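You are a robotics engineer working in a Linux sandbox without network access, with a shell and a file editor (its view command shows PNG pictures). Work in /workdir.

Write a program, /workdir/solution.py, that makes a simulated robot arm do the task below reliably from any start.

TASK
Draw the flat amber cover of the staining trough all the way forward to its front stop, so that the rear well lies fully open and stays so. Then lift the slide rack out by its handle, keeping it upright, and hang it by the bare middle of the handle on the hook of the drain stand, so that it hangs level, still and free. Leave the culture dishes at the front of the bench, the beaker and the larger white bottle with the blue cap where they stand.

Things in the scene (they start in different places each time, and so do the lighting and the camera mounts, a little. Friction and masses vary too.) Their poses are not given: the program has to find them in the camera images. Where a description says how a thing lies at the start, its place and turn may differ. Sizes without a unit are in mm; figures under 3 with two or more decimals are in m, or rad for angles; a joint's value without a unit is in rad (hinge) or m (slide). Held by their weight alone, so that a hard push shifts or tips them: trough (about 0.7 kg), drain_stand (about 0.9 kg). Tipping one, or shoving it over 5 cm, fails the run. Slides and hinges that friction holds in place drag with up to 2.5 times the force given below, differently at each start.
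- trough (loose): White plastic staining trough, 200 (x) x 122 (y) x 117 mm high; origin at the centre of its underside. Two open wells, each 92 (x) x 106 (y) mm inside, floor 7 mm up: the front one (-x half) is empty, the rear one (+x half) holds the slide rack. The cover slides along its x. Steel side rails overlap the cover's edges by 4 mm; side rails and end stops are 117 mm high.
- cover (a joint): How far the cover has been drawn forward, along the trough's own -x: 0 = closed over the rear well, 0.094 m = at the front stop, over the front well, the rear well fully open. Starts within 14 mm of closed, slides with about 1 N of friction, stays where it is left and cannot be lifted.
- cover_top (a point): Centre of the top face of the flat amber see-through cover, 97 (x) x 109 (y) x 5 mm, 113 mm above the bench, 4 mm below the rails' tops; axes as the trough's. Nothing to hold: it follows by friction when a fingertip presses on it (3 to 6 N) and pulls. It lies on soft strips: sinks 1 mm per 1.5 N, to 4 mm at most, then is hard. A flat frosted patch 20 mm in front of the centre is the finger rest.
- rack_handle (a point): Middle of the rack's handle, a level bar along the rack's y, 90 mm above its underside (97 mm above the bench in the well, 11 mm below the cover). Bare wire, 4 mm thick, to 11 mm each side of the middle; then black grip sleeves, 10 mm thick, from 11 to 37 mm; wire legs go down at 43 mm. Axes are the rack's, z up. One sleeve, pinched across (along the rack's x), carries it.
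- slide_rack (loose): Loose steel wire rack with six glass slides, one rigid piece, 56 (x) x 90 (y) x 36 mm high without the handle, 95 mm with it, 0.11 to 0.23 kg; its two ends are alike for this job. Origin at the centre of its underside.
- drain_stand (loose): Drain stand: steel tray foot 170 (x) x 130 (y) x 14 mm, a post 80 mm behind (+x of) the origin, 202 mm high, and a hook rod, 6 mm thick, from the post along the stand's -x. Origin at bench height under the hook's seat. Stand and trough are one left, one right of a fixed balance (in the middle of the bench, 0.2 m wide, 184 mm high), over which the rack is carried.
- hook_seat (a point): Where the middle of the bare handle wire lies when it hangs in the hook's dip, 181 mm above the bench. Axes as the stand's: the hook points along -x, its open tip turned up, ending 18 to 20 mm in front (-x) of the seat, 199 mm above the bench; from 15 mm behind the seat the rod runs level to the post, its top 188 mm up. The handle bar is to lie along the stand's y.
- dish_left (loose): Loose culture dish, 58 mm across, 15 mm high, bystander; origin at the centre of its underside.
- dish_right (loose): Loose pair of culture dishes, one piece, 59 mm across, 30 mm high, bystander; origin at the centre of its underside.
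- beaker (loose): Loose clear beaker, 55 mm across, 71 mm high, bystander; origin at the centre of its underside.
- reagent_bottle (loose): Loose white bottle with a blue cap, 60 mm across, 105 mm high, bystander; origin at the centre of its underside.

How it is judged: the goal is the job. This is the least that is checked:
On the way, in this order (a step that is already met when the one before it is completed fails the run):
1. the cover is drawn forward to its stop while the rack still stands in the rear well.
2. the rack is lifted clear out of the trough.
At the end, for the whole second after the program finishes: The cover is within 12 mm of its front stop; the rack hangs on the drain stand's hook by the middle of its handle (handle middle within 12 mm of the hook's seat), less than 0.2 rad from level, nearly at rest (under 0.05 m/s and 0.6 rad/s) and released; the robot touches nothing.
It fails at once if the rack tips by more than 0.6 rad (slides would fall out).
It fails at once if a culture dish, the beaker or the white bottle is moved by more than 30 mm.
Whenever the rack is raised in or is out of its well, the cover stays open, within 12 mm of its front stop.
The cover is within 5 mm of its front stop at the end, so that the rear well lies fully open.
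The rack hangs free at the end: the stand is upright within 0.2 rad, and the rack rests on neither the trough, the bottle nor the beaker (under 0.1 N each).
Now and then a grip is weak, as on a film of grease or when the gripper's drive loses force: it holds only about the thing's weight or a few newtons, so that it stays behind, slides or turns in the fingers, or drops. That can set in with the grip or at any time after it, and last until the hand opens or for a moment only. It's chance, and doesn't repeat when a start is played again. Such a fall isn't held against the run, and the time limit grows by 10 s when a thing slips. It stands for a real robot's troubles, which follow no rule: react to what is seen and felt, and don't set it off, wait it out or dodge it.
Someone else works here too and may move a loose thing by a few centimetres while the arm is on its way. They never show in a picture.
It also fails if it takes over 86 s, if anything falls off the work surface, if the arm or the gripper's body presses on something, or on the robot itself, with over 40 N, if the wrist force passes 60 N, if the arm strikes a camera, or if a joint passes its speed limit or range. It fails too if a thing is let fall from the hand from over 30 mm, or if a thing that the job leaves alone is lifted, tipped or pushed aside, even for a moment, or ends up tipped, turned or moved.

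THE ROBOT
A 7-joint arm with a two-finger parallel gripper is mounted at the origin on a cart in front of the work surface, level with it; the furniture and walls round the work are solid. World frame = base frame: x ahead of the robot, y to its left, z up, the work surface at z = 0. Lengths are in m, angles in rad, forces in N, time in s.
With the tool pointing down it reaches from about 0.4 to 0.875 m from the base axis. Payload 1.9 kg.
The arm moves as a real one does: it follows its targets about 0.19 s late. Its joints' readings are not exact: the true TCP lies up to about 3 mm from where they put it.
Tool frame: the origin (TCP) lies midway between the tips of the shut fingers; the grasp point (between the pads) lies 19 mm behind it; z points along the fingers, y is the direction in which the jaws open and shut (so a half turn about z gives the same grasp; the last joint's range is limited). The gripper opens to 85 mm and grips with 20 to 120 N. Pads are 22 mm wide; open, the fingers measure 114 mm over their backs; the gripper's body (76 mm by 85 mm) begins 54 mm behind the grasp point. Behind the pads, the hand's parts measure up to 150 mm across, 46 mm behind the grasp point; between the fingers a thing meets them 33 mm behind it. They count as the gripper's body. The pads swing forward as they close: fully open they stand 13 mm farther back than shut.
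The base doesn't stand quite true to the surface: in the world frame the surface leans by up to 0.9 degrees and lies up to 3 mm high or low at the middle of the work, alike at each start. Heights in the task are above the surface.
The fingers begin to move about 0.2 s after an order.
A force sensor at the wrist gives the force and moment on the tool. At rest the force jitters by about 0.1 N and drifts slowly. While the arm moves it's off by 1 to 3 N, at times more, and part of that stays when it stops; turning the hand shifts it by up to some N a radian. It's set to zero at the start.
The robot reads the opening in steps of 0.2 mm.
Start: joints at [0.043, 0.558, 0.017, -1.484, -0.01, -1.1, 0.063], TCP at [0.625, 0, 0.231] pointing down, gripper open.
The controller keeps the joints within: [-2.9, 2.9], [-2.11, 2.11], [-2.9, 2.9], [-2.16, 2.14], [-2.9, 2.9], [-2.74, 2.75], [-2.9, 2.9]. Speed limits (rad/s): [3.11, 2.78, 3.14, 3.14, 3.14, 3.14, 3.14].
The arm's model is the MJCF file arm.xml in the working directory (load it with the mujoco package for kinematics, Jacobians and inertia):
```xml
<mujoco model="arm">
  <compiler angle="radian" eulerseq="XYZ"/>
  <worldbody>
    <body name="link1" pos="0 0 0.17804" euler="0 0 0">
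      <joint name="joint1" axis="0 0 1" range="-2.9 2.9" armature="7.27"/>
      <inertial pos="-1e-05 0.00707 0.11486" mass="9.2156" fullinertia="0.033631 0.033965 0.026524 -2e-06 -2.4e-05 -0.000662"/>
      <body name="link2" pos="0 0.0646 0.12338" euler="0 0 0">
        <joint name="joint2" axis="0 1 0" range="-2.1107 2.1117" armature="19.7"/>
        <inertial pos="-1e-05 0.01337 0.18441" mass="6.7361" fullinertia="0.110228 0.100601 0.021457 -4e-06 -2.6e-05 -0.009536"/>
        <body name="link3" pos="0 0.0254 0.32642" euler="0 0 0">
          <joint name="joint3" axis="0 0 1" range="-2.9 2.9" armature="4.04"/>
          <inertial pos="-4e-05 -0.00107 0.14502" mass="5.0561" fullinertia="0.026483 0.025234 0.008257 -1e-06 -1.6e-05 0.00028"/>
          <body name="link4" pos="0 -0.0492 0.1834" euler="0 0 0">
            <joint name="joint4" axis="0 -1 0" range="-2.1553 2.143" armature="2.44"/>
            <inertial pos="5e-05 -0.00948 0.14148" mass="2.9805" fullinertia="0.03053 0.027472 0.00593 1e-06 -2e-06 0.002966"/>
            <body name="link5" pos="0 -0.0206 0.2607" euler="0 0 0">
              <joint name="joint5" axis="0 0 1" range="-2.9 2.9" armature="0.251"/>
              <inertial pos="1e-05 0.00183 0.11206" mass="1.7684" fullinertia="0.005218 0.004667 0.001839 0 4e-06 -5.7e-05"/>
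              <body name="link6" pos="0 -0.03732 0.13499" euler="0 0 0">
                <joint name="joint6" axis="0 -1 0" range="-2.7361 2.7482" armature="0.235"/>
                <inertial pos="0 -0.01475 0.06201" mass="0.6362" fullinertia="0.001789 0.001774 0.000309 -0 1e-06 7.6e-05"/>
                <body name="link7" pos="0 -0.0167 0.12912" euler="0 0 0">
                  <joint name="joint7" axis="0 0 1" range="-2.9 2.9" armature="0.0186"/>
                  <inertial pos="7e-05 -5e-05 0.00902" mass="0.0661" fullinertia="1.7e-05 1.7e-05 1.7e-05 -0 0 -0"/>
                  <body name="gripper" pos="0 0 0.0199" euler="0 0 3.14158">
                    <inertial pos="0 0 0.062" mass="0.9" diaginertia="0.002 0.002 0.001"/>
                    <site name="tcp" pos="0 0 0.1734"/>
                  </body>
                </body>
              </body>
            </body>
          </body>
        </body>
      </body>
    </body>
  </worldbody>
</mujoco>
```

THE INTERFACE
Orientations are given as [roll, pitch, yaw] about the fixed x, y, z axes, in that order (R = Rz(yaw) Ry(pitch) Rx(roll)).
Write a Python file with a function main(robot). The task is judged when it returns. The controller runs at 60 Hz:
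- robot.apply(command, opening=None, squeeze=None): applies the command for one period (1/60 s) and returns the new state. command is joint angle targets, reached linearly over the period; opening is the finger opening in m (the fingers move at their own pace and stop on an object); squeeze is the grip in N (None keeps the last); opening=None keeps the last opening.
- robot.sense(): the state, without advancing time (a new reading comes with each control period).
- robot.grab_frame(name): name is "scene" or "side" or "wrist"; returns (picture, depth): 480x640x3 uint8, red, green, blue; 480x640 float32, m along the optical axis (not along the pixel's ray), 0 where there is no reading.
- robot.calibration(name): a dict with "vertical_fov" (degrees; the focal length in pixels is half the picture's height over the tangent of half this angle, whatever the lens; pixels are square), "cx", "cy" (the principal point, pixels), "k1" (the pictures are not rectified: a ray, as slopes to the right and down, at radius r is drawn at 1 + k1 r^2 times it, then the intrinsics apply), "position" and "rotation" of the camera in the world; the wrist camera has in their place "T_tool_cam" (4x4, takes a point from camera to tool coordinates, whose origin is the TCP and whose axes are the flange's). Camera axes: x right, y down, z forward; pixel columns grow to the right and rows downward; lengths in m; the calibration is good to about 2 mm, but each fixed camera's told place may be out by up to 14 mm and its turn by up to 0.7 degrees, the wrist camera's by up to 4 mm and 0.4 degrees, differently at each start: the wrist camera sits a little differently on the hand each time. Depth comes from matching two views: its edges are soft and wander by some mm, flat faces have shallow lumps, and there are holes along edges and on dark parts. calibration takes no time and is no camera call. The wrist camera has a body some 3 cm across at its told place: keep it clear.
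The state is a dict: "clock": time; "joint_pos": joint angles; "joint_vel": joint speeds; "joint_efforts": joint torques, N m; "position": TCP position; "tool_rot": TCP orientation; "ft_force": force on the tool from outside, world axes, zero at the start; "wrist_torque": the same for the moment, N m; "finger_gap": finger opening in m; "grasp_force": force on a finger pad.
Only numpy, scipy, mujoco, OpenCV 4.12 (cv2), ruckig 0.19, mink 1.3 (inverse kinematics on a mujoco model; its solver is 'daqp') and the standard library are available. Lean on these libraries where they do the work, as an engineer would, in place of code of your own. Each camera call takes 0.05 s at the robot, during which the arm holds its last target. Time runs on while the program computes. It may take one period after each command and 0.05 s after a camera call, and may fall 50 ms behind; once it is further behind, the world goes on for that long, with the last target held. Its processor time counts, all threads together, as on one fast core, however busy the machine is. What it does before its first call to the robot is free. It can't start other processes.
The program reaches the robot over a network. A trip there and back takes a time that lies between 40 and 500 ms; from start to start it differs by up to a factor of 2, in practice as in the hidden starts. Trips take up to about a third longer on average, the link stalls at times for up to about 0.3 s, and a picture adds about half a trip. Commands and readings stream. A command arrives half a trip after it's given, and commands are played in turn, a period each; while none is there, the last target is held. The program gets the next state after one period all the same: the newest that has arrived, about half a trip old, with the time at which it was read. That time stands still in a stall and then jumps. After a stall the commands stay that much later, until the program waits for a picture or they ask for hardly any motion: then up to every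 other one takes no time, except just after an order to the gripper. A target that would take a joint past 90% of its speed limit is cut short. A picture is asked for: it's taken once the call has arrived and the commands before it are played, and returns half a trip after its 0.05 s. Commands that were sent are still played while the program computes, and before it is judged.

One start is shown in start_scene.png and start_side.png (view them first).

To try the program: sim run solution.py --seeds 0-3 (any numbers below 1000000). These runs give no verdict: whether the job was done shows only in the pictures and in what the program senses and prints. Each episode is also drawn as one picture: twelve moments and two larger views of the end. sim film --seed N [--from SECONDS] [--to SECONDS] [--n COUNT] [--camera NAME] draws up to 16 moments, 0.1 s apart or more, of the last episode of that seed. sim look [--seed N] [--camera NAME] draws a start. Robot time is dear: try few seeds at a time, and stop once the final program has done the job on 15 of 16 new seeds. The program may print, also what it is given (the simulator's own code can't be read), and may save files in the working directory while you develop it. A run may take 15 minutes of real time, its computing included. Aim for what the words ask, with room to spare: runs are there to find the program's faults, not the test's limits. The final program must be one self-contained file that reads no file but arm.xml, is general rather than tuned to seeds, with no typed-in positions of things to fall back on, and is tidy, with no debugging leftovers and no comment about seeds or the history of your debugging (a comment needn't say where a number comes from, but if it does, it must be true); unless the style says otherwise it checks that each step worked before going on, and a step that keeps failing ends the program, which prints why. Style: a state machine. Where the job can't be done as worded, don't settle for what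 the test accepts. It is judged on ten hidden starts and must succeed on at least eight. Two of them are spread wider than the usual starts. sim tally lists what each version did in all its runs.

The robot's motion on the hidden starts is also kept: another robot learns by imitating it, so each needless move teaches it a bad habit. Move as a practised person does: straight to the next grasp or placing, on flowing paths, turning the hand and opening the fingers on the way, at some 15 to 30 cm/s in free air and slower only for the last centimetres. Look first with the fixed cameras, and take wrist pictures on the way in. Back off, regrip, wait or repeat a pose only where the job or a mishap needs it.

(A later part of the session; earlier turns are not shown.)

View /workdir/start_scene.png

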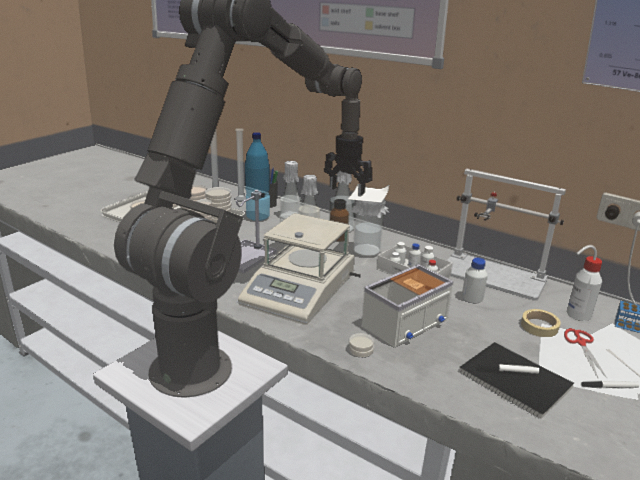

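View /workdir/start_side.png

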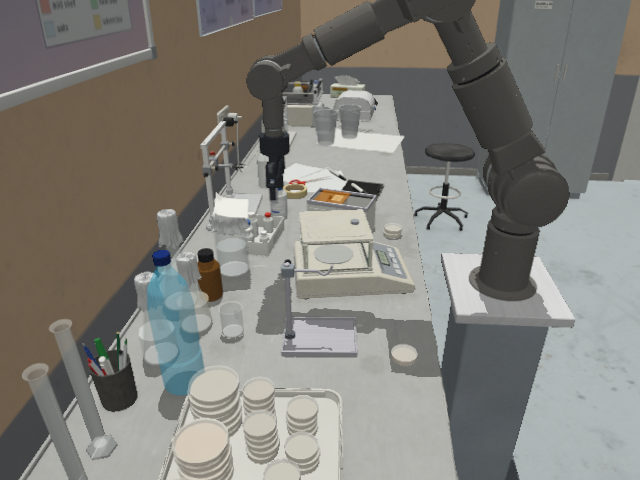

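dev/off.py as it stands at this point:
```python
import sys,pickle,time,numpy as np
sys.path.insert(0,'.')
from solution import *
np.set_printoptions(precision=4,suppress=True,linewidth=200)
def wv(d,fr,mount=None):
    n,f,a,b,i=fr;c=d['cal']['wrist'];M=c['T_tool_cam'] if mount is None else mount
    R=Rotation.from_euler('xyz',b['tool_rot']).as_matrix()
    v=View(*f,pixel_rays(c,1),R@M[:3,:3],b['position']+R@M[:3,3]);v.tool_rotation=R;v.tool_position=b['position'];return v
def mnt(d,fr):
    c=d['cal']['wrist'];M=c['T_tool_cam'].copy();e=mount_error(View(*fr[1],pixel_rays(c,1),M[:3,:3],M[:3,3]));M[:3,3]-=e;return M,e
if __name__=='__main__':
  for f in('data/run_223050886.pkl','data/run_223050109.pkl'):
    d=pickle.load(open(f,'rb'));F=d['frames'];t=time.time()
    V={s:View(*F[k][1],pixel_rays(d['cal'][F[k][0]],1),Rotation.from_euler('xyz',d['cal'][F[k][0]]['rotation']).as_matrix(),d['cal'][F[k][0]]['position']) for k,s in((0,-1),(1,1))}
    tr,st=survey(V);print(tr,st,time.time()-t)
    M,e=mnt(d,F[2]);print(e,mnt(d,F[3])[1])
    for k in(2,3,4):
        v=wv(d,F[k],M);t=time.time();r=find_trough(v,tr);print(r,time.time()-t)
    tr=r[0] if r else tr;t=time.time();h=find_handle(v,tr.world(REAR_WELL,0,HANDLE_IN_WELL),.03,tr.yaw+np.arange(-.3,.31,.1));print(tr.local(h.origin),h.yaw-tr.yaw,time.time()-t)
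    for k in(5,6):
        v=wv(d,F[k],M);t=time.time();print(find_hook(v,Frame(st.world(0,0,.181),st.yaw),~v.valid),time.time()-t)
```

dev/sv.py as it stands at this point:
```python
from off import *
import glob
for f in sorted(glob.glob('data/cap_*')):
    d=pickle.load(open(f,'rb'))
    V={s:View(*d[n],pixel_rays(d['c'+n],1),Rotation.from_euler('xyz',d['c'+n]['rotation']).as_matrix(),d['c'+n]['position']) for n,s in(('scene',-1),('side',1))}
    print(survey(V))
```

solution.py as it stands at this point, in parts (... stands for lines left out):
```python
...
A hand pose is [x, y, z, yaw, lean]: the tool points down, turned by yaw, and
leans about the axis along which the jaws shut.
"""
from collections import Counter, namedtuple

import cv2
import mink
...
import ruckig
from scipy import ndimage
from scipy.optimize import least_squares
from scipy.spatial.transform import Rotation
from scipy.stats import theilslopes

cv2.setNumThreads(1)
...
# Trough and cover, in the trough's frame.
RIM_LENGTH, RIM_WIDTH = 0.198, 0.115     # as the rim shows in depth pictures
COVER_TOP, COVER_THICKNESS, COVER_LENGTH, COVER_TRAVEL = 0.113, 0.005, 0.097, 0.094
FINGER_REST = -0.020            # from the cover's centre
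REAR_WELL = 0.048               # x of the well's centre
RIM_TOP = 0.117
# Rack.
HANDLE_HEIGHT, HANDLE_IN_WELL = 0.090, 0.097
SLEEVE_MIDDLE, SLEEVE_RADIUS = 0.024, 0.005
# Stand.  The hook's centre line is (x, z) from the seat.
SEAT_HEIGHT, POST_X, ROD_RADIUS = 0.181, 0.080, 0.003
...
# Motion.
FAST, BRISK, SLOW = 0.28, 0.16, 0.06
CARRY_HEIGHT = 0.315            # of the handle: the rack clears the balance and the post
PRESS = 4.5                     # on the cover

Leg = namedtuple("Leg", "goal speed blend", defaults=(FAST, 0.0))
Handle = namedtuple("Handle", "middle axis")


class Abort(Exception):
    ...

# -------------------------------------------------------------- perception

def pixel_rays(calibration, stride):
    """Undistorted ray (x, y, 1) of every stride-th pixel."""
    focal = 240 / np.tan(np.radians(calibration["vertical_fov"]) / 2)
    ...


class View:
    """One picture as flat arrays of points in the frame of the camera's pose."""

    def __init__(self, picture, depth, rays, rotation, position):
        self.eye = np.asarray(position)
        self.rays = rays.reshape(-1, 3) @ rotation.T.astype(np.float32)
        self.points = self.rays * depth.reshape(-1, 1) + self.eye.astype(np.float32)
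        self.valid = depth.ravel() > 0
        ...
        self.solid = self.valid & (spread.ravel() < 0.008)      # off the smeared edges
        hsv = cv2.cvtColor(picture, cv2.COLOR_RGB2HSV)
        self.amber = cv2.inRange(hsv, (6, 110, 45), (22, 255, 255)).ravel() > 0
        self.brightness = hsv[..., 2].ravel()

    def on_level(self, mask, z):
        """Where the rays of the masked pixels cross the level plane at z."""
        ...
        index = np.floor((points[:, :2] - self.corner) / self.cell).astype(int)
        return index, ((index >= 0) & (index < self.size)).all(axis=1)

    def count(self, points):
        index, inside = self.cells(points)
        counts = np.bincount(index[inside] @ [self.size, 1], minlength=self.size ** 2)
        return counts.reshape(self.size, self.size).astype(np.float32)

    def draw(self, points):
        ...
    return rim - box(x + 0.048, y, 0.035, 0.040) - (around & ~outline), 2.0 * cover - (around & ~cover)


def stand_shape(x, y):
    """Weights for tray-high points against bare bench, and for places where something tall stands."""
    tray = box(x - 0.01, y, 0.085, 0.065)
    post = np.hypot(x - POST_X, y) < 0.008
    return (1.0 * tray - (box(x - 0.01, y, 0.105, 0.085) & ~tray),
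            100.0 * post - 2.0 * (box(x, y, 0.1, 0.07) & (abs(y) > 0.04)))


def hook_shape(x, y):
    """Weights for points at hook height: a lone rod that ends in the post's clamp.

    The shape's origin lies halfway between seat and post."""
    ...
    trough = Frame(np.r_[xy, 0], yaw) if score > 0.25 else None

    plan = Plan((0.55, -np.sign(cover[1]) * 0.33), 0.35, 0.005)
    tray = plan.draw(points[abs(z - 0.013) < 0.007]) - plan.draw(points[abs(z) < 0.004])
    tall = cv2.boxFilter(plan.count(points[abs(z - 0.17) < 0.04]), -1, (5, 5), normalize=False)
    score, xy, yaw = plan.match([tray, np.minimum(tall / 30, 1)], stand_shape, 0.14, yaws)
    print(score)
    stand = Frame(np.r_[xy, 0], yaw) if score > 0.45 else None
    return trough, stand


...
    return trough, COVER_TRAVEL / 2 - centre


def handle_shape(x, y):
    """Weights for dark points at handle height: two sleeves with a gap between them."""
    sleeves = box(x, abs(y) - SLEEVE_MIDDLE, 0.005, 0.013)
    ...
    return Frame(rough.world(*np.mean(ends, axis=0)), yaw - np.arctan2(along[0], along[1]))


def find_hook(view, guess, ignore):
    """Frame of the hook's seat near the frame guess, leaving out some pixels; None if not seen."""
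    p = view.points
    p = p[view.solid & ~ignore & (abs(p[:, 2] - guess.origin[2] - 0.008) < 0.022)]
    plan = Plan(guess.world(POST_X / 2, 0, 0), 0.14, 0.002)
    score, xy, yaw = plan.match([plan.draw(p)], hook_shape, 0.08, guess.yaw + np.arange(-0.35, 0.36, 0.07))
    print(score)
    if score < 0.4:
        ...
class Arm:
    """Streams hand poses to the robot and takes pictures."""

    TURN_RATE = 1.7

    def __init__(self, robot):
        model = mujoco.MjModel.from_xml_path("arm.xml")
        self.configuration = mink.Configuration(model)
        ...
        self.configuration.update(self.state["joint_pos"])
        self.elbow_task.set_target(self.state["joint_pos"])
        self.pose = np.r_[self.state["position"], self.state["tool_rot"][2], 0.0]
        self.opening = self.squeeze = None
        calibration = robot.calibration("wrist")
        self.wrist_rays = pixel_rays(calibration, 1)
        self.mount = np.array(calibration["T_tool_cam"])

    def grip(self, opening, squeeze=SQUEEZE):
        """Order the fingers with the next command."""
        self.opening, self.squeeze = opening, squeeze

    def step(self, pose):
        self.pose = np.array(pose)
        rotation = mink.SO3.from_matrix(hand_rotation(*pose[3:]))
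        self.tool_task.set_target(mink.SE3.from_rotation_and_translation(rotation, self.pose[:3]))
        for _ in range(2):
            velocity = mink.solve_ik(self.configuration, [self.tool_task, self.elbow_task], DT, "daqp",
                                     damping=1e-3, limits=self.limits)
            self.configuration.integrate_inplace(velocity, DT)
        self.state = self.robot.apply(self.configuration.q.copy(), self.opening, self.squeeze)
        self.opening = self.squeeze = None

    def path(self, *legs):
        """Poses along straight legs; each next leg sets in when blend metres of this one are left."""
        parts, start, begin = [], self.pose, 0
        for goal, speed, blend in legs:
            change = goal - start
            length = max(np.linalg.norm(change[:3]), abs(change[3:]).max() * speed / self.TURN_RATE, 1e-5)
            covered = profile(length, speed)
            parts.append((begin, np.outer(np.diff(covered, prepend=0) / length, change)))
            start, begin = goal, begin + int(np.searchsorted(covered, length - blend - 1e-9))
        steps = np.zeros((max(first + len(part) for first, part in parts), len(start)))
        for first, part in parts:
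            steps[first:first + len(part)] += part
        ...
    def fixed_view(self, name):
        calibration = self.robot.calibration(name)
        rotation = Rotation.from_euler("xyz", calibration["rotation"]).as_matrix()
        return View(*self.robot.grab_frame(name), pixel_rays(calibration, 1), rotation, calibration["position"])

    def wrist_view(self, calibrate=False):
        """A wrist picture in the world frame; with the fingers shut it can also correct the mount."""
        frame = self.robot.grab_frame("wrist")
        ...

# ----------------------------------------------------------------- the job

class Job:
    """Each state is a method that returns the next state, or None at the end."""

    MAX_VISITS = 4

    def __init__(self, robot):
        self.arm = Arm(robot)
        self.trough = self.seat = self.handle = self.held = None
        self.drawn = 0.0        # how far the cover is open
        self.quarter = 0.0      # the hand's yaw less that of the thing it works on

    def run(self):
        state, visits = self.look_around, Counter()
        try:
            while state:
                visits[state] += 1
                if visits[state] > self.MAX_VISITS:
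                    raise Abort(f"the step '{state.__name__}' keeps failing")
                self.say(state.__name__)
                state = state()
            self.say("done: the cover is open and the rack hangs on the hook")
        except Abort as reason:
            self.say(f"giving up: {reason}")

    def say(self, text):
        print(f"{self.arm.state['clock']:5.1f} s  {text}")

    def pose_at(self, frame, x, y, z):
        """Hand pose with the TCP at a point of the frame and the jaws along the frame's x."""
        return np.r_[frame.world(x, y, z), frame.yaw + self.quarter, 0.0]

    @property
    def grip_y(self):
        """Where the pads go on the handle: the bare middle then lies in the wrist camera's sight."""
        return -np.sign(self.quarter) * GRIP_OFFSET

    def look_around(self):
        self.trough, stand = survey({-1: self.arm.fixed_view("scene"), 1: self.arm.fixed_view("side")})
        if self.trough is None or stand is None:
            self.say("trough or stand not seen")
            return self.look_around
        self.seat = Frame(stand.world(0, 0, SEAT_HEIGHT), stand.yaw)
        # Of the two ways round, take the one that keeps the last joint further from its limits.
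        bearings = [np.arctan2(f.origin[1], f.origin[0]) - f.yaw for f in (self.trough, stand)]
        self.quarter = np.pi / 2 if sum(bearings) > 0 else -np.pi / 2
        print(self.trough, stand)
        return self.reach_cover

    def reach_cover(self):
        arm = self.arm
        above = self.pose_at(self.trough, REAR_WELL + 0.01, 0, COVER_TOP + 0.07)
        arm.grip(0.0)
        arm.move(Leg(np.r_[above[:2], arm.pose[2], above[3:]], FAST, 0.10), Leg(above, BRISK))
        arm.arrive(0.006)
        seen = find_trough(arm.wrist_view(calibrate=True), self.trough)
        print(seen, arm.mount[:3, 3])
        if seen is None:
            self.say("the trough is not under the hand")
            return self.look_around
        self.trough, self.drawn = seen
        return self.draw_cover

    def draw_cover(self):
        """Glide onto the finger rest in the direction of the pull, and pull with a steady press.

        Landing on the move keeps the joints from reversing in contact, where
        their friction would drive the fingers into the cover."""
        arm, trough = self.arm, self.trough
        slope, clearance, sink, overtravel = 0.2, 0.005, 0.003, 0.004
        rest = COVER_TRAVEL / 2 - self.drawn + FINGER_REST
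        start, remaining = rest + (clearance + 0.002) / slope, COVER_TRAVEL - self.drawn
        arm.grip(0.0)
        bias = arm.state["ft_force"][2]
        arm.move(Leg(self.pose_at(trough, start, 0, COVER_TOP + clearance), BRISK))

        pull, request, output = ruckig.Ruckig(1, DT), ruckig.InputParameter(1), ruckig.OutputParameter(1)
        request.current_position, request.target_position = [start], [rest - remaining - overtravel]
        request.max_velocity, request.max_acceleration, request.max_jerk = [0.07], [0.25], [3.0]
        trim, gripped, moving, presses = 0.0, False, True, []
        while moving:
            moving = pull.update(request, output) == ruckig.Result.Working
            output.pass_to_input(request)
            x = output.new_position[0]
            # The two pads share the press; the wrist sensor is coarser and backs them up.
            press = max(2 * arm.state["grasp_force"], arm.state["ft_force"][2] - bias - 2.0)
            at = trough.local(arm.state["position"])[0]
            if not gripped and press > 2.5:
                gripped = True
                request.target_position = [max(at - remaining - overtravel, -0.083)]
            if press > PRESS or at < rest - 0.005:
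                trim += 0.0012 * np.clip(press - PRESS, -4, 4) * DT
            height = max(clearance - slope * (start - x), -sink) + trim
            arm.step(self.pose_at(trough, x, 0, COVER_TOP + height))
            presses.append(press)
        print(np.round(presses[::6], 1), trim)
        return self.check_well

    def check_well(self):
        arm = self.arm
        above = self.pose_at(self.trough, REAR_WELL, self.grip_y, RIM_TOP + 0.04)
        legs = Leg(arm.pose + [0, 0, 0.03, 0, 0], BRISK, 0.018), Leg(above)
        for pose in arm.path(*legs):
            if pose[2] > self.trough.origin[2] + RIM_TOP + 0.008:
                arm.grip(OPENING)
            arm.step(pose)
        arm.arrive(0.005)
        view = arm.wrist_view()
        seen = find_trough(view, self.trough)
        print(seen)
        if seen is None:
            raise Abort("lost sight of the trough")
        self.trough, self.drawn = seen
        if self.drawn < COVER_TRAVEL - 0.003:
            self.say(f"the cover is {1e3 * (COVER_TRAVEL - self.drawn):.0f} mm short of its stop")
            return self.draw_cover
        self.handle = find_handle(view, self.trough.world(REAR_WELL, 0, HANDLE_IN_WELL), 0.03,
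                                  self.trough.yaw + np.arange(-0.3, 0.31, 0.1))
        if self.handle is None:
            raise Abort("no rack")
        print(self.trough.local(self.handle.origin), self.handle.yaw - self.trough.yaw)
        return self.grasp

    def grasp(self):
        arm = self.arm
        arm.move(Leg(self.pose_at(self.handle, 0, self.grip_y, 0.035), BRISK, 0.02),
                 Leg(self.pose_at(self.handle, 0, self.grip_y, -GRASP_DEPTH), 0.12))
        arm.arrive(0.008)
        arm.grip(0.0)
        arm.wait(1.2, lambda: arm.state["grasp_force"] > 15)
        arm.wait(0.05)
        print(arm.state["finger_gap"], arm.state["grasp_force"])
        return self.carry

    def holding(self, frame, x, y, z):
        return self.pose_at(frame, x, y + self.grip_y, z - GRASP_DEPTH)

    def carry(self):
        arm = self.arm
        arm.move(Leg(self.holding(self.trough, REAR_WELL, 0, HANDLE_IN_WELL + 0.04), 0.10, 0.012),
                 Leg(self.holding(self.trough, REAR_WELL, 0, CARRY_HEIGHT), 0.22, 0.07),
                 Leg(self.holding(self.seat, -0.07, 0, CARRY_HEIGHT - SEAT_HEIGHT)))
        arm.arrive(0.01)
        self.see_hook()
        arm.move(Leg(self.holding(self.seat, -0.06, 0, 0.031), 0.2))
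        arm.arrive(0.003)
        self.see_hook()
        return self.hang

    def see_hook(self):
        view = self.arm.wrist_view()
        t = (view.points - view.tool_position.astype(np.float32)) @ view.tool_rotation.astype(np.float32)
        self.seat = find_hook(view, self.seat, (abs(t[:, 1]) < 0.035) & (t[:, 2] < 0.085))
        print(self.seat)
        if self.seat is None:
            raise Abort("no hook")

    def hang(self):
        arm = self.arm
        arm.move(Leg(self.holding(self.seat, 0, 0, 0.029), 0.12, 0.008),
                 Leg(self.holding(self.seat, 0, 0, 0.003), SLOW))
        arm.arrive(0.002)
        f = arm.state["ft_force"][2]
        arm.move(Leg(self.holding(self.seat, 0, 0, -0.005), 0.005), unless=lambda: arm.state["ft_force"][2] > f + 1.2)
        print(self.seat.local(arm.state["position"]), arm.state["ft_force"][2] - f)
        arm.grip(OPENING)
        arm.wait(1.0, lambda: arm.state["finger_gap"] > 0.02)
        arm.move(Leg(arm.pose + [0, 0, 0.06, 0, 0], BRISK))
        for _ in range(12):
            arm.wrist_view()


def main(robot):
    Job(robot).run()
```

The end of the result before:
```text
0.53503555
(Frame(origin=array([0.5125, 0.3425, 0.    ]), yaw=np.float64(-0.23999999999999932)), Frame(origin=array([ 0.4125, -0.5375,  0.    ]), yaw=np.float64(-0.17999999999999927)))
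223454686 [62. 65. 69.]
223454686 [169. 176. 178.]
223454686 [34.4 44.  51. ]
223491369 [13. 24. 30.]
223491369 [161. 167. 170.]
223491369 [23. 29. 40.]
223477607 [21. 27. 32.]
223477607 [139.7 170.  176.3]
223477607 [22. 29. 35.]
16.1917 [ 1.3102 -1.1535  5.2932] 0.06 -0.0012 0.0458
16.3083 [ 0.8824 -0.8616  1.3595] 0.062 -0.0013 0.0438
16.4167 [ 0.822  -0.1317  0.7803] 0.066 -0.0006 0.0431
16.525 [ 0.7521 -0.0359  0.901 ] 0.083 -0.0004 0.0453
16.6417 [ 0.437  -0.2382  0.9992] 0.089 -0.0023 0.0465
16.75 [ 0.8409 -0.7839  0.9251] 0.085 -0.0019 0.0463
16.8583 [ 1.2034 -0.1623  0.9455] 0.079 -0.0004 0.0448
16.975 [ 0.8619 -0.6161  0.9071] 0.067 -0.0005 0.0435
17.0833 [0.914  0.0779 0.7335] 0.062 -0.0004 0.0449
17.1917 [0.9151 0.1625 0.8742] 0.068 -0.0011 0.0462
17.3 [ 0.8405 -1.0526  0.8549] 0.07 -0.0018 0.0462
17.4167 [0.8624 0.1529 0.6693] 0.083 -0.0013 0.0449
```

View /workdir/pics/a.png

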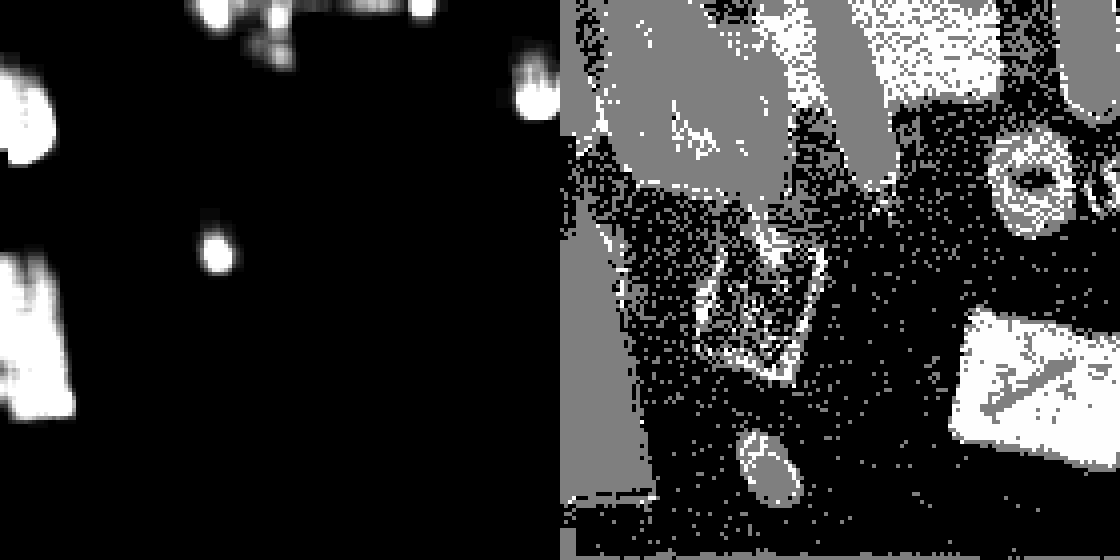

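```bash
cd /workdir; cat > dev/k2.py <<'E'
from off import *
m=mujoco.MjModel.from_xml_path('arm.xml');D=mujoco.MjData(m)
def vel(s):
    D.qpos[:]=s['joint_pos'];mujoco.mj_forward(m,D);J=np.zeros((3,7));mujoco.mj_jacSite(m,D,J,None,0);return J@s['joint_vel']*1e3
for f,ks in(('223491369',(2,4,6,7,8)),('223454686',(2,3)),('223477607',(2,3))):
    d=pickle.load(open('data/run_%s.pkl'%f,'rb'));F=d['frames']
    for k in ks:
        n,fr,a,b,i=F[k];print(f,k,a['clock'],b['clock'],a['position']*1e3,b['position']*1e3,vel(a).round(0),vel(b).round(0))
E
python dev/k2.py
```

```text
223491369 2 1.975 2.0917 [528.8813 246.1042 188.2636] [528.5184 245.6307 185.1863] [-11.   9. -47.] [  0.  -7. -12.]
223491369 4 11.1917 11.3083 [ 414.3102 -327.1851  298.0028] [ 413.6202 -334.5484  297.8215] [-14. -92.   0.] [ -3. -38.  -4.]
223491369 6 16.075 16.1917 [ 491.1641 -322.0612  207.8337] [ 491.9385 -322.6027  216.4915] [ 11.  -7. 114.] [ 2. -1. 37.]
223491369 7 16.1917 16.3083 [ 491.9385 -322.6027  216.4915] [ 491.8839 -322.5931  218.3212] [ 2. -1. 37.] [-1.  0.  5.]
223491369 8 16.3083 16.4167 [ 491.8839 -322.5931  218.3212] [ 491.8934 -322.6035  218.7131] [-1.  0.  5.] [ 0. -1.  2.]
223454686 2 2.175 2.3 [ 559.9867 -303.4241  186.892 ] [ 561.6159 -303.7398  184.1601] [  8. -24. -42.] [12.  5. -8.]
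223454686 3 6.3 6.425 [ 542.3091 -288.5173  152.6579] [ 545.7368 -286.3104  152.4684] [53. 33. -2.] [12.  7.  1.]
223477607 2 2.2583 2.375 [564.7659 326.167  186.4061] [566.9041 327.6023 183.8972] [ 12.  40. -47.] [19. -1. -4.]
223477607 3 6.1917 6.3083 [533.9807 297.6084 156.1313] [537.2988 295.8425 156.4002] [ 53. -32.   1.] [12. -3.  4.]
```

```bash
cd /workdir; python - <<'E'
s=open('solution.py').read()
def R(a,b):
    global s
    assert s.count(a)==1,a
    s=s.replace(a,b)
def B(a,b,new):
    global s
    i=s.index(a);j=s.index(b,i);s=s[:i]+new+s[j:]
R("import Rotation\n","import Rotation, Slerp\n")
R("from collections import Counter, namedtuple\n","from collections import Counter, deque, namedtuple\nfrom itertools import combinations\n")
R("SLEEVE_MIDDLE, SLEEVE_RADIUS = 0.024, 0.005","SLEEVE_MIDDLE, SLEEVE_RADIUS, WIRE_RADIUS = 0.024, 0.005, 0.002\nBODY_DROP = 0.054               # from the handle down to the top of the slides")
R('Handle = namedtuple("Handle", "middle axis")\n','''Handle = namedtuple("Handle", "middle axis")    # in the world
Held = namedtuple("Held", "middle droop")       # in the tool frame; droop: the free end points down
NOMINAL_HOLD = Held(np.array([GRIP_OFFSET, 0, -GRASP_DEPTH]), 0.0)
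''')
R('''    """One picture as flat arrays of points in the frame of the camera's pose."""

    def __init__(self, picture, depth, rays, rotation, position):
        self.eye = np.asarray(position)
''','''    """One picture as flat per-pixel arrays, in the frame in which the camera's pose is given."""

    def __init__(self, picture, depth, rays, rotation, position):
        self.eye, self.depth = np.asarray(position), depth.ravel()
''')
R("        self.brightness = hsv[..., 2].ravel()\n","        self.dark = hsv[..., 2].ravel() < 85\n")
B("def pixel_rays","    drawn =",'''def pixel_rays(calibration):
    """Undistorted ray (x, y, 1) of every pixel."""
    focal = 240 / np.tan(np.radians(calibration["vertical_fov"]) / 2)
    u, v = np.meshgrid(np.arange(640), np.arange(480))
''')
s=s.replace("pixel_rays(calibration, 1)","pixel_rays(calibration)")
B("def stand_shape","def hook_shape",'''def stand_shape(x, y):
    """Weights for the relief of the bench (the tray's floor and rim), and for posts."""
    tray = box(x - 0.01, y, 0.088, 0.068)
    raised = 1.0 * tray + 2.0 * (tray & ~box(x - 0.01, y, 0.076, 0.056))
    around = box(x - 0.01, y, 0.112, 0.092) & ~tray
    post = np.hypot(x - POST_X, y) < 0.008
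    return raised / raised.sum() - around / around.sum(), 2.0 * post / post.sum()


''')
R('''    def count(self, points):
        index, inside = self.cells(points)
        counts = np.bincount(index[inside] @ [self.size, 1], minlength=self.size ** 2)
''','''    def count(self, points, weights=None):
        index, inside = self.cells(points)
        counts = np.bincount(index[inside] @ [self.size, 1], None if weights is None else weights[inside],
                             minlength=self.size ** 2)
''')
B("    tray = plan.draw(points[abs(z - 0.013)","    return trough, stand",'''    low = points[z < 0.02]
    relief = (cv2.blur(plan.count(low, np.clip(low[:, 2] / 0.008, 0, 1)), (3, 3))
              / (cv2.blur(plan.count(low), (3, 3)) + 0.05))
    # A post is a small patch of tall points with nothing taller in it.
    tall = cv2.boxFilter(plan.count(points[abs(z - 0.17) < 0.04]), -1, (5, 5), normalize=False) > 20
    _, labels, patches, _ = cv2.connectedComponentsWithStats(tall.astype(np.uint8))
    posts = np.float32((patches[:, cv2.CC_STAT_AREA] < 200)[labels])
    score, xy, yaw = plan.match([relief, posts], stand_shape, 0.14, yaws)
    print(score, patches[:, 4])
    stand = Frame(np.r_[xy, 0], yaw) if score > 0.55 else None
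''')
s=s.replace("A post is a small patch of tall points with nothing taller in it.","A post is a small, lone patch of tall points.")
B("def handle_shape","def find_hook",'''def find_sleeves(view, region):
    """Centres of the black grip sleeves that lie, whole, among the pixels of the region."""
    image = (view.solid & view.dark & region).reshape(480, 640).astype(np.uint8)
    count, labels, blobs, _ = cv2.connectedComponentsWithStats(cv2.morphologyEx(image, cv2.MORPH_CLOSE, np.ones((3, 3))))
    centres = []
    for label in np.flatnonzero(blobs[1:, cv2.CC_STAT_AREA] > 40) + 1:
        blob = labels == label
        core = blob.ravel() & view.solid
        depth = np.median(view.depth[core])
        outline = cv2.dilate(blob.astype(np.uint8), np.ones((5, 5))).ravel().astype(bool) & view.dark
        outline &= blob.ravel() | ~view.solid
        spread = np.sqrt(12 * abs(np.linalg.eigvalsh(np.cov(view.points[core].T))))
        if 0.016 < spread[2] < 0.036 and spread[1] < 0.015:
            centres.append(view.eye + view.rays[outline].mean(axis=0) * (depth + 0.85 * SLEEVE_RADIUS))
    return centres


def find_handle(view, guess, reach, rise):
    """The rack's handle, within reach of the point guess and within rise of its height; None if not seen."""
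    offset = view.points - np.float32(guess)
    region = box(offset[:, 0], offset[:, 1], reach + 0.04, reach + 0.04) & (abs(offset[:, 2]) < rise)
    pairs = [(abs(np.linalg.norm(a - b) - 2 * SLEEVE_MIDDLE), a, b)
             for a, b in combinations(find_sleeves(view, region), 2)]
    misfit, a, b = min(pairs, key=lambda pair: pair[0], default=(np.inf, None, None))
    return Handle((a + b) / 2, (a - b) / np.linalg.norm(a - b)) if misfit < 0.007 else None


def find_held(view):
    """How the handle lies in the fingers, from its free half; the view is in the tool frame."""
    x, y, z = view.points.T
    between = view.solid & box(y, z + 0.005, 0.012, 0.035)
    sleeves = find_sleeves(view, between & (abs(x - 0.052) < 0.028))
    if not sleeves:
        return None
    sleeve = min(sleeves, key=lambda centre: centre[2])
    along = x - sleeve[0]
    ridge = between & (abs(y - sleeve[1]) < 0.0015) & (abs(z - sleeve[2]) < 0.006 + 0.5 * abs(along))
    on_sleeve, on_wire = ridge & (abs(along) < 0.009), ridge & (abs(along + SLEEVE_MIDDLE) < 0.007)
    ridge = np.flatnonzero(on_sleeve | on_wire)[::3]
    if len(ridge) < 10:
        return None
    droop = np.arctan(theilslopes(z[ridge] + np.where(on_sleeve[ridge], SLEEVE_RADIUS, WIRE_RADIUS), along[ridge])[0])
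    return Held(sleeve - SLEEVE_MIDDLE * np.array([np.cos(droop), 0, np.sin(droop)]), droop)


def rack_body(view, frame):
    """Points at the top of the rack's body, in the frame of its handle."""
    q = frame.local(view.points[view.solid & (abs(view.points[:, 2] - frame.origin[2] + BODY_DROP + 0.004) < 0.012)])
    return q[box(q[:, 0], q[:, 1], 0.042, 0.06)]


''')
R("hook_shape, 0.08, guess.yaw + np.arange(-0.35, 0.36, 0.07))\n    print(score)","hook_shape, 0.08, guess.yaw + np.arange(-0.35, 0.36, 0.07))")
R("    TURN_RATE = 1.7\n","    TURN_RATE = 1.7\n    PICTURE_AGE = 0.06      # of a picture, against the state that comes back with it\n")
R("        self.opening = self.squeeze = None\n        calibration","        self.opening = self.squeeze = None\n        self.forces = deque([self.state[\"ft_force\"]], maxlen=8)\n        calibration")
R("        self.opening = self.squeeze = None\n\n    def path","""        self.opening = self.squeeze = None
        self.forces.append(self.state["ft_force"])

    def force(self, samples=8):
        \"\"\"The wrist force, averaged over the last readings.\"\"\"
        return np.mean(list(self.forces)[-samples:], axis=0)

    def bump_sensor(self, limit):
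        \"\"\"A test of whether the wrist force has changed by more than limit from what it is now.\"\"\"
        before = self.force()
        return lambda: np.linalg.norm(self.force(2) - before) > limit

    def path""")
B("    def wrist_view","# -----",'''    def wrist_views(self, calibrate=False):
        """One wrist picture, in the world frame and in the tool frame.

        With the fingers shut, the picture can first be used to correct the camera's place."""
        before = self.state
        frame = self.robot.grab_frame("wrist")
        self.state = after = self.robot.sense()

        def seen_from(rotation, position):
            return View(*frame, self.wrist_rays, rotation @ self.mount[:3, :3], position + rotation @ self.mount[:3, 3])

        if calibrate:
            self.mount[:3, 3] -= mount_error(seen_from(np.eye(3), np.zeros(3)))
        share = 1 - self.PICTURE_AGE / max(after["clock"] - before["clock"], self.PICTURE_AGE)
        rotation = Slerp([0, 1], Rotation.from_euler("xyz", [before["tool_rot"], after["tool_rot"]]))(share)
        position = before["position"] + share * (after["position"] - before["position"])
        return seen_from(rotation.as_matrix(), position), seen_from(np.eye(3), np.zeros(3))


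''')
i=s.index("class Job:")
s=s[:i]+'''class Job:
    """Each state is a method that returns the next state, or None at the end."""

    MAX_VISITS = 5

    def __init__(self, robot):
        self.arm = Arm(robot)
        self.trough = self.seat = None      # frames
        self.drawn = 0.0                    # how far the cover is open
        self.quarter = 0.0                  # the hand's yaw less that of the thing it works on
        self.handle = None                  # frame of the handle where the rack was last seen free
        self.held = NOMINAL_HOLD

    def run(self):
        state, visits = self.look_around, Counter()
        try:
            while state:
                visits[state] += 1
                if visits[state] > self.MAX_VISITS:
                    raise Abort(f"the step '{state.__name__}' keeps failing")
                self.say(state.__name__)
                state = state()
            self.say("done: the cover is open and the rack hangs on the hook")
        except Abort as reason:
            self.say(f"giving up: {reason}")

    # Helpers

    def say(self, text):
        print(f"{self.arm.state['clock']:5.1f} s  {text}")

    def tip_at(self, frame, x, y, z):
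        """Hand pose with the TCP at a point of the frame and the jaws along the frame's x."""
        return np.r_[frame.world(x, y, z), frame.yaw + self.quarter, 0.0]

    def handle_at(self, frame, x, y, z, lean=0.0):
        """Hand pose that puts the middle of the held handle at a point of the frame."""
        yaw = frame.yaw + self.quarter
        return np.r_[frame.world(x, y, z) - hand_rotation(yaw, lean) @ self.held.middle, yaw, lean]

    def raised(self, height):
        return self.arm.pose + [0, 0, height, 0, 0]

    def hand_empty(self):
        return self.arm.state["finger_gap"] < 0.004

    def grip_weak(self):
        return self.arm.state["grasp_force"] < 0.6 * SQUEEZE

    def note_handle(self, handle):
        """Keep the handle as a frame, the way round that suits the hand's present yaw."""
        yaw = np.arctan2(handle.axis[1], handle.axis[0]) - np.pi / 2
        self.handle = Frame(handle.middle, nearest_angle(yaw, self.arm.pose[3] - self.quarter, np.pi))

    def in_well(self):
        x, y, z = self.trough.local(self.handle.origin)
        return box(x - REAR_WELL, y, 0.046, 0.03) and z < RIM_TOP

    def on_hook(self):
        x, y, z = self.seat.local(self.handle.origin)
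        return box(x - 0.02, y, 0.05, 0.045) and abs(z) < 0.03

    def open_hand(self):
        self.arm.grip(OPENING)
        if not self.arm.wait(1.5, lambda: self.arm.state["finger_gap"] > 0.015):
            raise Abort("the fingers do not open")
        self.held = NOMINAL_HOLD

    def see_hook(self):
        """Update the hold and the hook's seat from one picture; returns whether the hook was seen."""
        world, tool = self.arm.wrist_views()
        self.held = find_held(tool) or self.held
        hand_and_rack = (abs(tool.points[:, 1]) < 0.035) & (tool.points[:, 2] < 0.085)
        seat = find_hook(world, self.seat, hand_and_rack)
        self.seat = seat or self.seat
        print(self.held, seat)
        return seat is not None

    # States

    def look_around(self):
        trough, stand = survey({-1: self.arm.fixed_view("scene"), 1: self.arm.fixed_view("side")})
        if trough is None or stand is None:
            self.say("the trough or the stand is not to be seen")
            return self.look_around
        self.trough, self.seat = trough, Frame(stand.world(0, 0, SEAT_HEIGHT), stand.yaw)
        # Of the two ways round, take the one that keeps the last joint further from its limits.
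        bearings = [np.arctan2(f.origin[1], f.origin[0]) - f.yaw for f in (trough, stand)]
        self.quarter = np.pi / 2 if sum(bearings) > 0 else -np.pi / 2
        print(self.trough, stand)
        return self.reach_cover

    def reach_cover(self):
        arm = self.arm
        above = self.tip_at(self.trough, REAR_WELL + 0.01, 0, COVER_TOP + 0.07)
        arm.grip(0.0)
        arm.move(Leg(np.r_[above[:2], arm.pose[2], above[3:]], FAST, 0.10), Leg(above, BRISK))
        arm.arrive(0.008)
        seen = find_trough(arm.wrist_views(calibrate=arm.state["finger_gap"] < 0.001)[0], self.trough)
        print(seen, arm.mount[:3, 3])
        if seen is None:
            self.say("the trough is not under the hand")
            return self.look_around
        self.trough, self.drawn = seen
        return self.draw_cover

    def draw_cover(self):
        """Glide onto the finger rest in the direction of the pull, and pull with a steady press.

        Landing on the move keeps the joints from reversing in contact, where
        their friction would drive the fingers into the cover."""
        arm, trough = self.arm, self.trough
        slope, clearance, overtravel = 0.25, 0.005, 0.005
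        rest = COVER_TRAVEL / 2 - self.drawn + FINGER_REST
        start, remaining = rest + (clearance + 0.002) / slope, COVER_TRAVEL - self.drawn
        bias, bumped = arm.force()[2], arm.bump_sensor(15)
        arm.grip(0.0)
        if not arm.move(Leg(self.tip_at(trough, start, 0, COVER_TOP + clearance), BRISK), unless=arm.bump_sensor(6)):
            self.say("bumped on the way to the cover")
            return self.check_well

        pull, request, output = ruckig.Ruckig(1, DT), ruckig.InputParameter(1), ruckig.OutputParameter(1)
        request.current_position, request.target_position = [start], [rest - remaining - overtravel]
        request.max_velocity, request.max_acceleration, request.max_jerk = [0.05], [0.25], [3.0]
        level = -PRESS / COVER_STIFFNESS        # of the pull, from the cover's top
        touched, following, moving, presses = False, False, True, []
        while moving and not bumped():
            moving = pull.update(request, output) == ruckig.Result.Working
            output.pass_to_input(request)
            # The two pads share the press; the wrist sensor is coarser and backs them up.
            press = max(2 * arm.state["grasp_force"], arm.force(3)[2] - bias - 2.0)
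            at, _, height = trough.local(arm.state["position"])
            if not touched and press > 1.0:
                touched, level = True, height - COVER_TOP + (press - PRESS) / COVER_STIFFNESS
            if not following and press > 3.3:
                following = True
                request.target_position, request.max_velocity = [max(at - remaining - overtravel, -0.083)], [0.08]
            x = output.new_position[0]
            glide = clearance - slope * (start - x)
            if press > PRESS or glide < level - 0.003:
                level += 0.0014 * np.clip(press - PRESS, -3, 3) * DT
            arm.step(self.tip_at(trough, x, 0, COVER_TOP + max(glide, level)))
            presses.append(press)
        print(np.round(presses[::6], 1), level)
        return self.check_well

    def check_well(self):
        """Hop to above the rear well, opening the fingers, and see cover and rack."""
        arm = self.arm
        above = self.handle_at(self.trough, REAR_WELL, 0, RIM_TOP + 0.06)
        rise = max(self.trough.origin[2] + RIM_TOP + 0.025 - arm.pose[2], 0)
        for pose in arm.path(Leg(self.raised(rise), BRISK, 0.018), Leg(above)):
            if pose[2] > self.trough.origin[2] + RIM_TOP + 0.008:
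                arm.grip(OPENING)
            arm.step(pose)
        arm.arrive(0.006)
        view, _ = arm.wrist_views()
        seen = find_trough(view, self.trough)
        print(seen)
        if seen is None:
            self.say("the trough is not under the hand")
            return self.check_well
        self.trough, self.drawn = seen
        if self.drawn < COVER_TRAVEL - 0.002:
            self.say(f"the cover is {1e3 * (COVER_TRAVEL - self.drawn):.0f} mm short of its stop")
            return self.draw_cover
        handle = find_handle(view, self.trough.world(REAR_WELL, 0, HANDLE_IN_WELL), 0.02, 0.015)
        if handle is None:
            self.say("the rack is not to be seen in the well")
            return self.find_rack
        self.note_handle(handle)
        print(self.trough.local(self.handle.origin), self.handle.yaw - self.trough.yaw, handle.axis)
        return self.grasp

    def grasp(self):
        arm = self.arm
        if not arm.move(Leg(self.handle_at(self.handle, 0, 0, 0.05), BRISK, 0.02),
                        Leg(self.handle_at(self.handle, 0, 0, 0), 0.12), unless=arm.bump_sensor(6)):
            self.say("bumped on the way to the handle")
            return self.check_well if self.in_well() else self.find_rack
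        arm.arrive(0.006)
        arm.grip(0.0)
        arm.wait(1.0, lambda: not self.grip_weak())
        if self.grip_weak() or abs(arm.state["finger_gap"] - 0.009) > 0.004:
            self.say("no firm hold on the sleeve")
            return self.set_back
        return self.try_hold

    def try_hold(self):
        """Lift a little, to the middle of the well, and see that the rack comes along straight."""
        arm = self.arm
        if self.in_well():
            goal = self.handle_at(self.trough, REAR_WELL, 0, HANDLE_IN_WELL + 0.035)
        else:
            goal = self.handle_at(self.handle, 0, 0, 0.03)
        bumped = arm.bump_sensor(10)
        if not arm.move(Leg(goal, 0.12), unless=bumped):
            self.say("the rack is caught")
            return self.set_back
        held = find_held(arm.wrist_views()[1])
        print(held)
        if held is None or self.grip_weak() or abs(held.droop) > 0.08 or held.middle[2] > 0.006 - GRASP_DEPTH:
            self.say("the rack slips")
            return self.set_back
        self.held = held
        return self.approach_hook if self.on_hook() else self.carry

    def set_back(self):
        """Put the rack down where it was taken and let go, for a fresh grip."""
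        arm = self.arm
        if not self.hand_empty():
            self.held = find_held(arm.wrist_views()[1]) or self.held
            down = self.handle_at(self.handle, 0, 0, 0.001)
            arm.move(Leg(np.r_[down[:2], max(arm.pose[2], down[2]), down[3:]], SLOW, 0.01),
                     Leg(down + [0, 0, 0.008, 0, 0], 0.10, 0.003), Leg(down, 0.03), unless=arm.bump_sensor(6))
            arm.arrive(0.003)
        self.open_hand()
        return self.check_well if self.in_well() else self.find_rack

    def carry(self):
        """Up out of the well and over the balance, to above the front of the hook."""
        arm = self.arm
        bumped = arm.bump_sensor(8)
        handle_z = arm.pose[2] + GRASP_DEPTH
        clear, cruise = RIM_TOP + HANDLE_HEIGHT, max(CARRY_HEIGHT, handle_z)
        over = self.handle_at(self.seat, -0.07, 0, cruise - self.seat.origin[2])

        def slips_in_well():
            return self.in_well() and self.grip_weak() and arm.pose[2] + GRASP_DEPTH < clear

        arrived = arm.move(Leg(self.raised(max(clear - handle_z, 0)), BRISK, 0.02),
                           Leg(self.raised(cruise - handle_z), 0.22, 0.07), Leg(over),
                           unless=lambda: self.hand_empty() or slips_in_well() or bumped())
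        if self.hand_empty():
            self.say("the rack has dropped")
            return self.find_rack
        if not arrived:
            if np.linalg.norm(arm.pose[:2] - self.handle.origin[:2]) > 0.06:
                raise Abort("the rack struck something on its way")
            self.say("the rack slips or is caught")
            return self.set_back
        return self.find_hook

    def find_hook(self):
        self.arm.arrive(0.015)
        if self.see_hook():
            return self.approach_hook
        self.say("the hook is not under the hand")
        _, stand = survey({-1: self.arm.fixed_view("scene"), 1: self.arm.fixed_view("side")})
        if stand:
            self.seat = Frame(stand.world(0, 0, SEAT_HEIGHT), stand.yaw)
        return self.carry

    def approach_hook(self):
        """Bring the handle in front of the hook's tip, and see handle and hook in one picture."""
        arm = self.arm
        bumped = arm.bump_sensor(6)
        arrived = arm.move(Leg(self.handle_at(self.seat, -0.06, 0, OVER_TIP), 0.2),
                           unless=lambda: self.hand_empty() or bumped())
        if self.hand_empty():
            self.say("the rack has dropped")
            return self.find_rack
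        if not arrived:
            self.say("bumped in front of the hook")
            return self.carry
        arm.arrive(0.005)
        return self.hang if self.see_hook() else self.carry

    def hang(self):
        """Over the hook's tip and down into the dip, until the hook is felt to take the weight."""
        arm = self.arm
        lean = self.held.droop if abs(self.held.droop) > 0.04 else 0.0      # levels a rack that has turned
        free, bumped = arm.force(), arm.bump_sensor(5)
        arrived = arm.move(Leg(self.handle_at(self.seat, 0, 0, OVER_TIP - 0.002), 0.12, 0.008),
                           Leg(self.handle_at(self.seat, 0, 0, 0.005, -lean), SLOW, 0.002),
                           unless=lambda: self.hand_empty() or bumped())

        def seated():
            return arm.force(3)[2] > free[2] + 1.5

        if arrived:
            bumped = arm.bump_sensor(5)
            arrived = not arm.move(Leg(self.handle_at(self.seat, 0, 0, -0.006, -lean), 0.006),
                                   unless=lambda: seated() or self.hand_empty())
        handle = arm.state["position"] + hand_rotation(*arm.pose[3:]) @ self.held.middle
        x, y, z = self.seat.local(handle)
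        print(x, y, z, arm.force(2) - free)
        if self.hand_empty() or (arrived and box(x, z, 0.008, 0.02)):
            return self.release
        self.say("the handle is not in the hook's dip")
        arm.move(Leg(self.raised(max(OVER_TIP - z, 0)), SLOW))
        return self.approach_hook

    def release(self):
        self.open_hand()
        self.arm.move(Leg(self.handle_at(self.seat, 0, 0, 0.085), BRISK))
        self.arm.arrive(0.01)
        return self.verify

    def verify(self):
        """See that the rack hangs in the seat, level, and watch until it swings no more than a little."""
        view, _ = self.arm.wrist_views()
        handle = find_handle(view, self.seat.origin, 0.05, 0.03)
        if handle is None:
            self.say("the rack is not on the hook")
            return self.find_rack
        self.note_handle(handle)
        print(self.seat.local(handle.middle), handle.axis)
        if np.linalg.norm(handle.middle - self.seat.origin) > 0.009 or abs(handle.axis[2]) > 0.15:
            self.say("the rack hangs askew")
            return self.grasp
        track = deque(maxlen=5)
        for _ in range(120):
            body = rack_body(view, self.handle)
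            along = np.sign(self.quarter) * body[:, 1]      # towards the camera
            if (along > 0.03).sum() > 30:
                track.append([np.percentile(body[along > 0.03, 0], [2, 98]).mean(), np.percentile(along, 98)])
            if len(track) == track.maxlen:
                print('swing', np.ptp(track, axis=0) / 2 / BODY_DROP)
            if len(track) == track.maxlen and np.linalg.norm(np.ptp(track, axis=0)) / 2 < MAX_SWING * BODY_DROP:
                return None
            view, _ = self.arm.wrist_views()
        raise Abort("the rack is on the hook but was not seen to come to rest")

    def find_rack(self):
        """Look down from high up for a rack that is not where it should be."""
        arm = self.arm
        self.open_hand()
        arm.move(Leg(self.raised(max(CARRY_HEIGHT + 0.03 - arm.pose[2], 0)) * [1, 1, 1, 1, 0]))
        arm.arrive(0.004)
        view, tool = arm.wrist_views()
        view.solid &= tool.points[:, 2] > 0.02
        handle = find_handle(view, np.r_[arm.pose[:2], 0.15], 0.25, 0.14)
        if handle is None:
            # A rack dropped on the way lies behind the hand.
            back = self.trough.origin[:2] - arm.pose[:2]
            arm.move(Leg(arm.pose + np.r_[back * min(1, 0.1 / np.linalg.norm(back)), 0, 0, 0]))
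            return self.find_rack
        self.note_handle(handle)
        print(handle)
        if self.in_well():
            return self.check_well
        if abs(handle.axis[2]) > 0.35 or len(rack_body(view, self.handle)) < 100 or handle.middle[2] < 0.07:
            raise Abort("the rack has fallen over")
        x, y, z = self.seat.local(handle.middle)
        if z < -0.03 and box(x - 0.035, y, 0.115, 0.07):
            raise Abort("the rack lies under the hook, out of the hand's reach")
        above = self.handle_at(self.handle, 0, 0, 0.08)
        arm.move(Leg(np.r_[above[:2], max(arm.pose[2], above[2]), above[3:]], FAST, 0.02), Leg(above, 0.2))
        arm.arrive(0.004)
        self.note_handle(find_handle(arm.wrist_views()[0], handle.middle, 0.02, 0.025) or handle)
        return self.grasp


def main(robot):
    Job(robot).run()
'''
s=s.replace("self.find_hook","self.sight_hook").replace("def find_hook(self)","def sight_hook(self)")
R("PRESS = 4.5                     # on the cover","OVER_TIP = 0.032                # of the handle above the seat: the hook passes between handle and slides\nPRESS = 4.5                     # on the cover\nMAX_SWING = 0.03                # amplitude at which the hanging rack counts as still")
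R("FINGER_REST = -0.020 ","COVER_STIFFNESS = 1500.0\nFINGER_REST = -0.020 ")
open('solution.py','w').write(s)
E
sed -i 's/pixel_rays(\([^()]*\),1)/pixel_rays(\1)/g' dev/*.py
cat > dev/k.py <<'E'
from off import *
import glob
def tv(d,fr,M): return View(*fr[1],pixel_rays(d['cal']['wrist']),M[:3,:3],M[:3,3])
if __name__=='__main__':
  for f in sorted(glob.glob('data/run_*')):
    d=pickle.load(open(f,'rb'));F=d['frames']
    V={s:View(*F[k][1],pixel_rays(d['cal'][F[k][0]]),Rotation.from_euler('xyz',d['cal'][F[k][0]]['rotation']).as_matrix(),d['cal'][F[k][0]]['position']) for k,s in((0,-1),(1,1))}
    print(survey(V)[1])
  for f,k in(('223454686',3),('223491369',3),('223477607',4),('223050886',4),('223491369',8)):
    d=pickle.load(open('data/run_%s.pkl'%f,'rb'));F=d['frames'];M,e=mnt(d,F[2]);v=wv(d,F[k],M);t=time.time()
    h=find_handle(v,np.r_[F[k][3]['position'][:2],.097 if k<8 else .181],.04,.015);print(h,time.time()-t)
  for f,k in(('223491369',4),('223491369',5),('223477607',5)):
    d=pickle.load(open('data/run_%s.pkl'%f,'rb'));F=d['frames'];M,e=mnt(d,F[2]);v=tv(d,F[k],M);t=time.time();print(find_held(v),time.time()-t)
E
python dev/sv.py; OMP_NUM_THREADS=1 python dev/k.py
```

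```text
0.852444 [17598  1015    82   178   284   121    36     1    90   110    76     9]
(Frame(origin=array([ 0.4075, -0.2725,  0.    ]), yaw=np.float64(0.06000000000000094)), Frame(origin=array([0.4175, 0.3075, 0.    ]), yaw=np.float64(-0.23999999999999932)))
0.82443076 [18385   684    52   296    48     8    42    55    30]
(Frame(origin=array([0.4725, 0.2625, 0.    ]), yaw=np.float64(-0.2999999999999994)), Frame(origin=array([ 0.4925, -0.2975,  0.    ]), yaw=np.float64(0.120000000000001)))
0.8184572 [17691   975    65   254   179   116    37    96    93    78    16]
(Frame(origin=array([ 0.5075, -0.3225,  0.    ]), yaw=np.float64(0.30000000000000115)), Frame(origin=array([0.5175, 0.3225, 0.    ]), yaw=np.float64(-0.059999999999999165)))
0.79971695 [18544   516    62   234    80     6    15    41    68    25     8     1]
(Frame(origin=array([0.5125, 0.3425, 0.    ]), yaw=np.float64(-0.23999999999999932)), Frame(origin=array([ 0.5175, -0.2225,  0.    ]), yaw=np.float64(-0.23999999999999932)))
0.83552784 [18505   567    52   256    95    10    31    51    28     2     3]
(Frame(origin=array([0.5325, 0.2675, 0.    ]), yaw=np.float64(-0.23999999999999932)), Frame(origin=array([ 0.5075, -0.3425,  0.    ]), yaw=np.float64(-0.17999999999999927)))
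0.84395033 [17671   979    54   284   176   112    41    95    78    88    22]
(Frame(origin=array([ 0.4975, -0.3725,  0.    ]), yaw=np.float64(-0.11999999999999922)), Frame(origin=array([0.5425, 0.2625, 0.    ]), yaw=np.float64(-0.23999999999999932)))
0.79971695 [18534   521    62   239    80     6    15    41    68    25     8     1]
Frame(origin=array([ 0.5175, -0.2225,  0.    ]), yaw=np.float64(-0.23999999999999932))
0.8362357 [17729   964    64   256   178   111    30    89    85    80    14]
Frame(origin=array([0.5175, 0.3225, 0.    ]), yaw=np.float64(-0.059999999999999165))
0.8362357 [17729   964    64   256   178   111    30    89    85    80    14]
Frame(origin=array([0.5175, 0.3225, 0.    ]), yaw=np.float64(-0.059999999999999165))
0.7838354 [18566   527    50   238    99     8    32    47    22     4     4     3]
Frame(origin=array([ 0.5125, -0.2225,  0.    ]), yaw=np.float64(-0.23999999999999932))
0.82443076 [18396   670    52   299    48     8    42    55    30]
Frame(origin=array([ 0.4925, -0.2975,  0.    ]), yaw=np.float64(0.120000000000001))
Handle(middle=array([ 0.5445, -0.3108,  0.0935]), axis=array([ 0.2614, -0.9651, -0.0123])) 0.016892671585083008
Handle(middle=array([0.5327, 0.2426, 0.097 ]), axis=array([ 0.2427,  0.9701, -0.0089])) 0.015059471130371094
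Handle(middle=array([0.5432, 0.319 , 0.0971]), axis=array([ 0.2278,  0.9737, -0.0071])) 0.016675472259521484
Handle(middle=array([ 0.5301, -0.32  ,  0.0932]), axis=array([-0.2482,  0.9687, -0.0018])) 0.014440774917602539
Handle(middle=array([ 0.4895, -0.2966,  0.1784]), axis=array([-0.2151,  0.9753, -0.0494])) 0.015496253967285156
Held(middle=array([ 0.0264, -0.0006, -0.0131]), droop=np.float64(0.09324718027594779)) 0.01532888412475586
Held(middle=array([ 0.0264, -0.0006, -0.0133]), droop=np.float64(0.09969875995105745)) 0.014661312103271484
Held(middle=array([ 0.0262, -0.0005, -0.0184]), droop=np.float64(0.007150988816029118)) 0.013980865478515625
```

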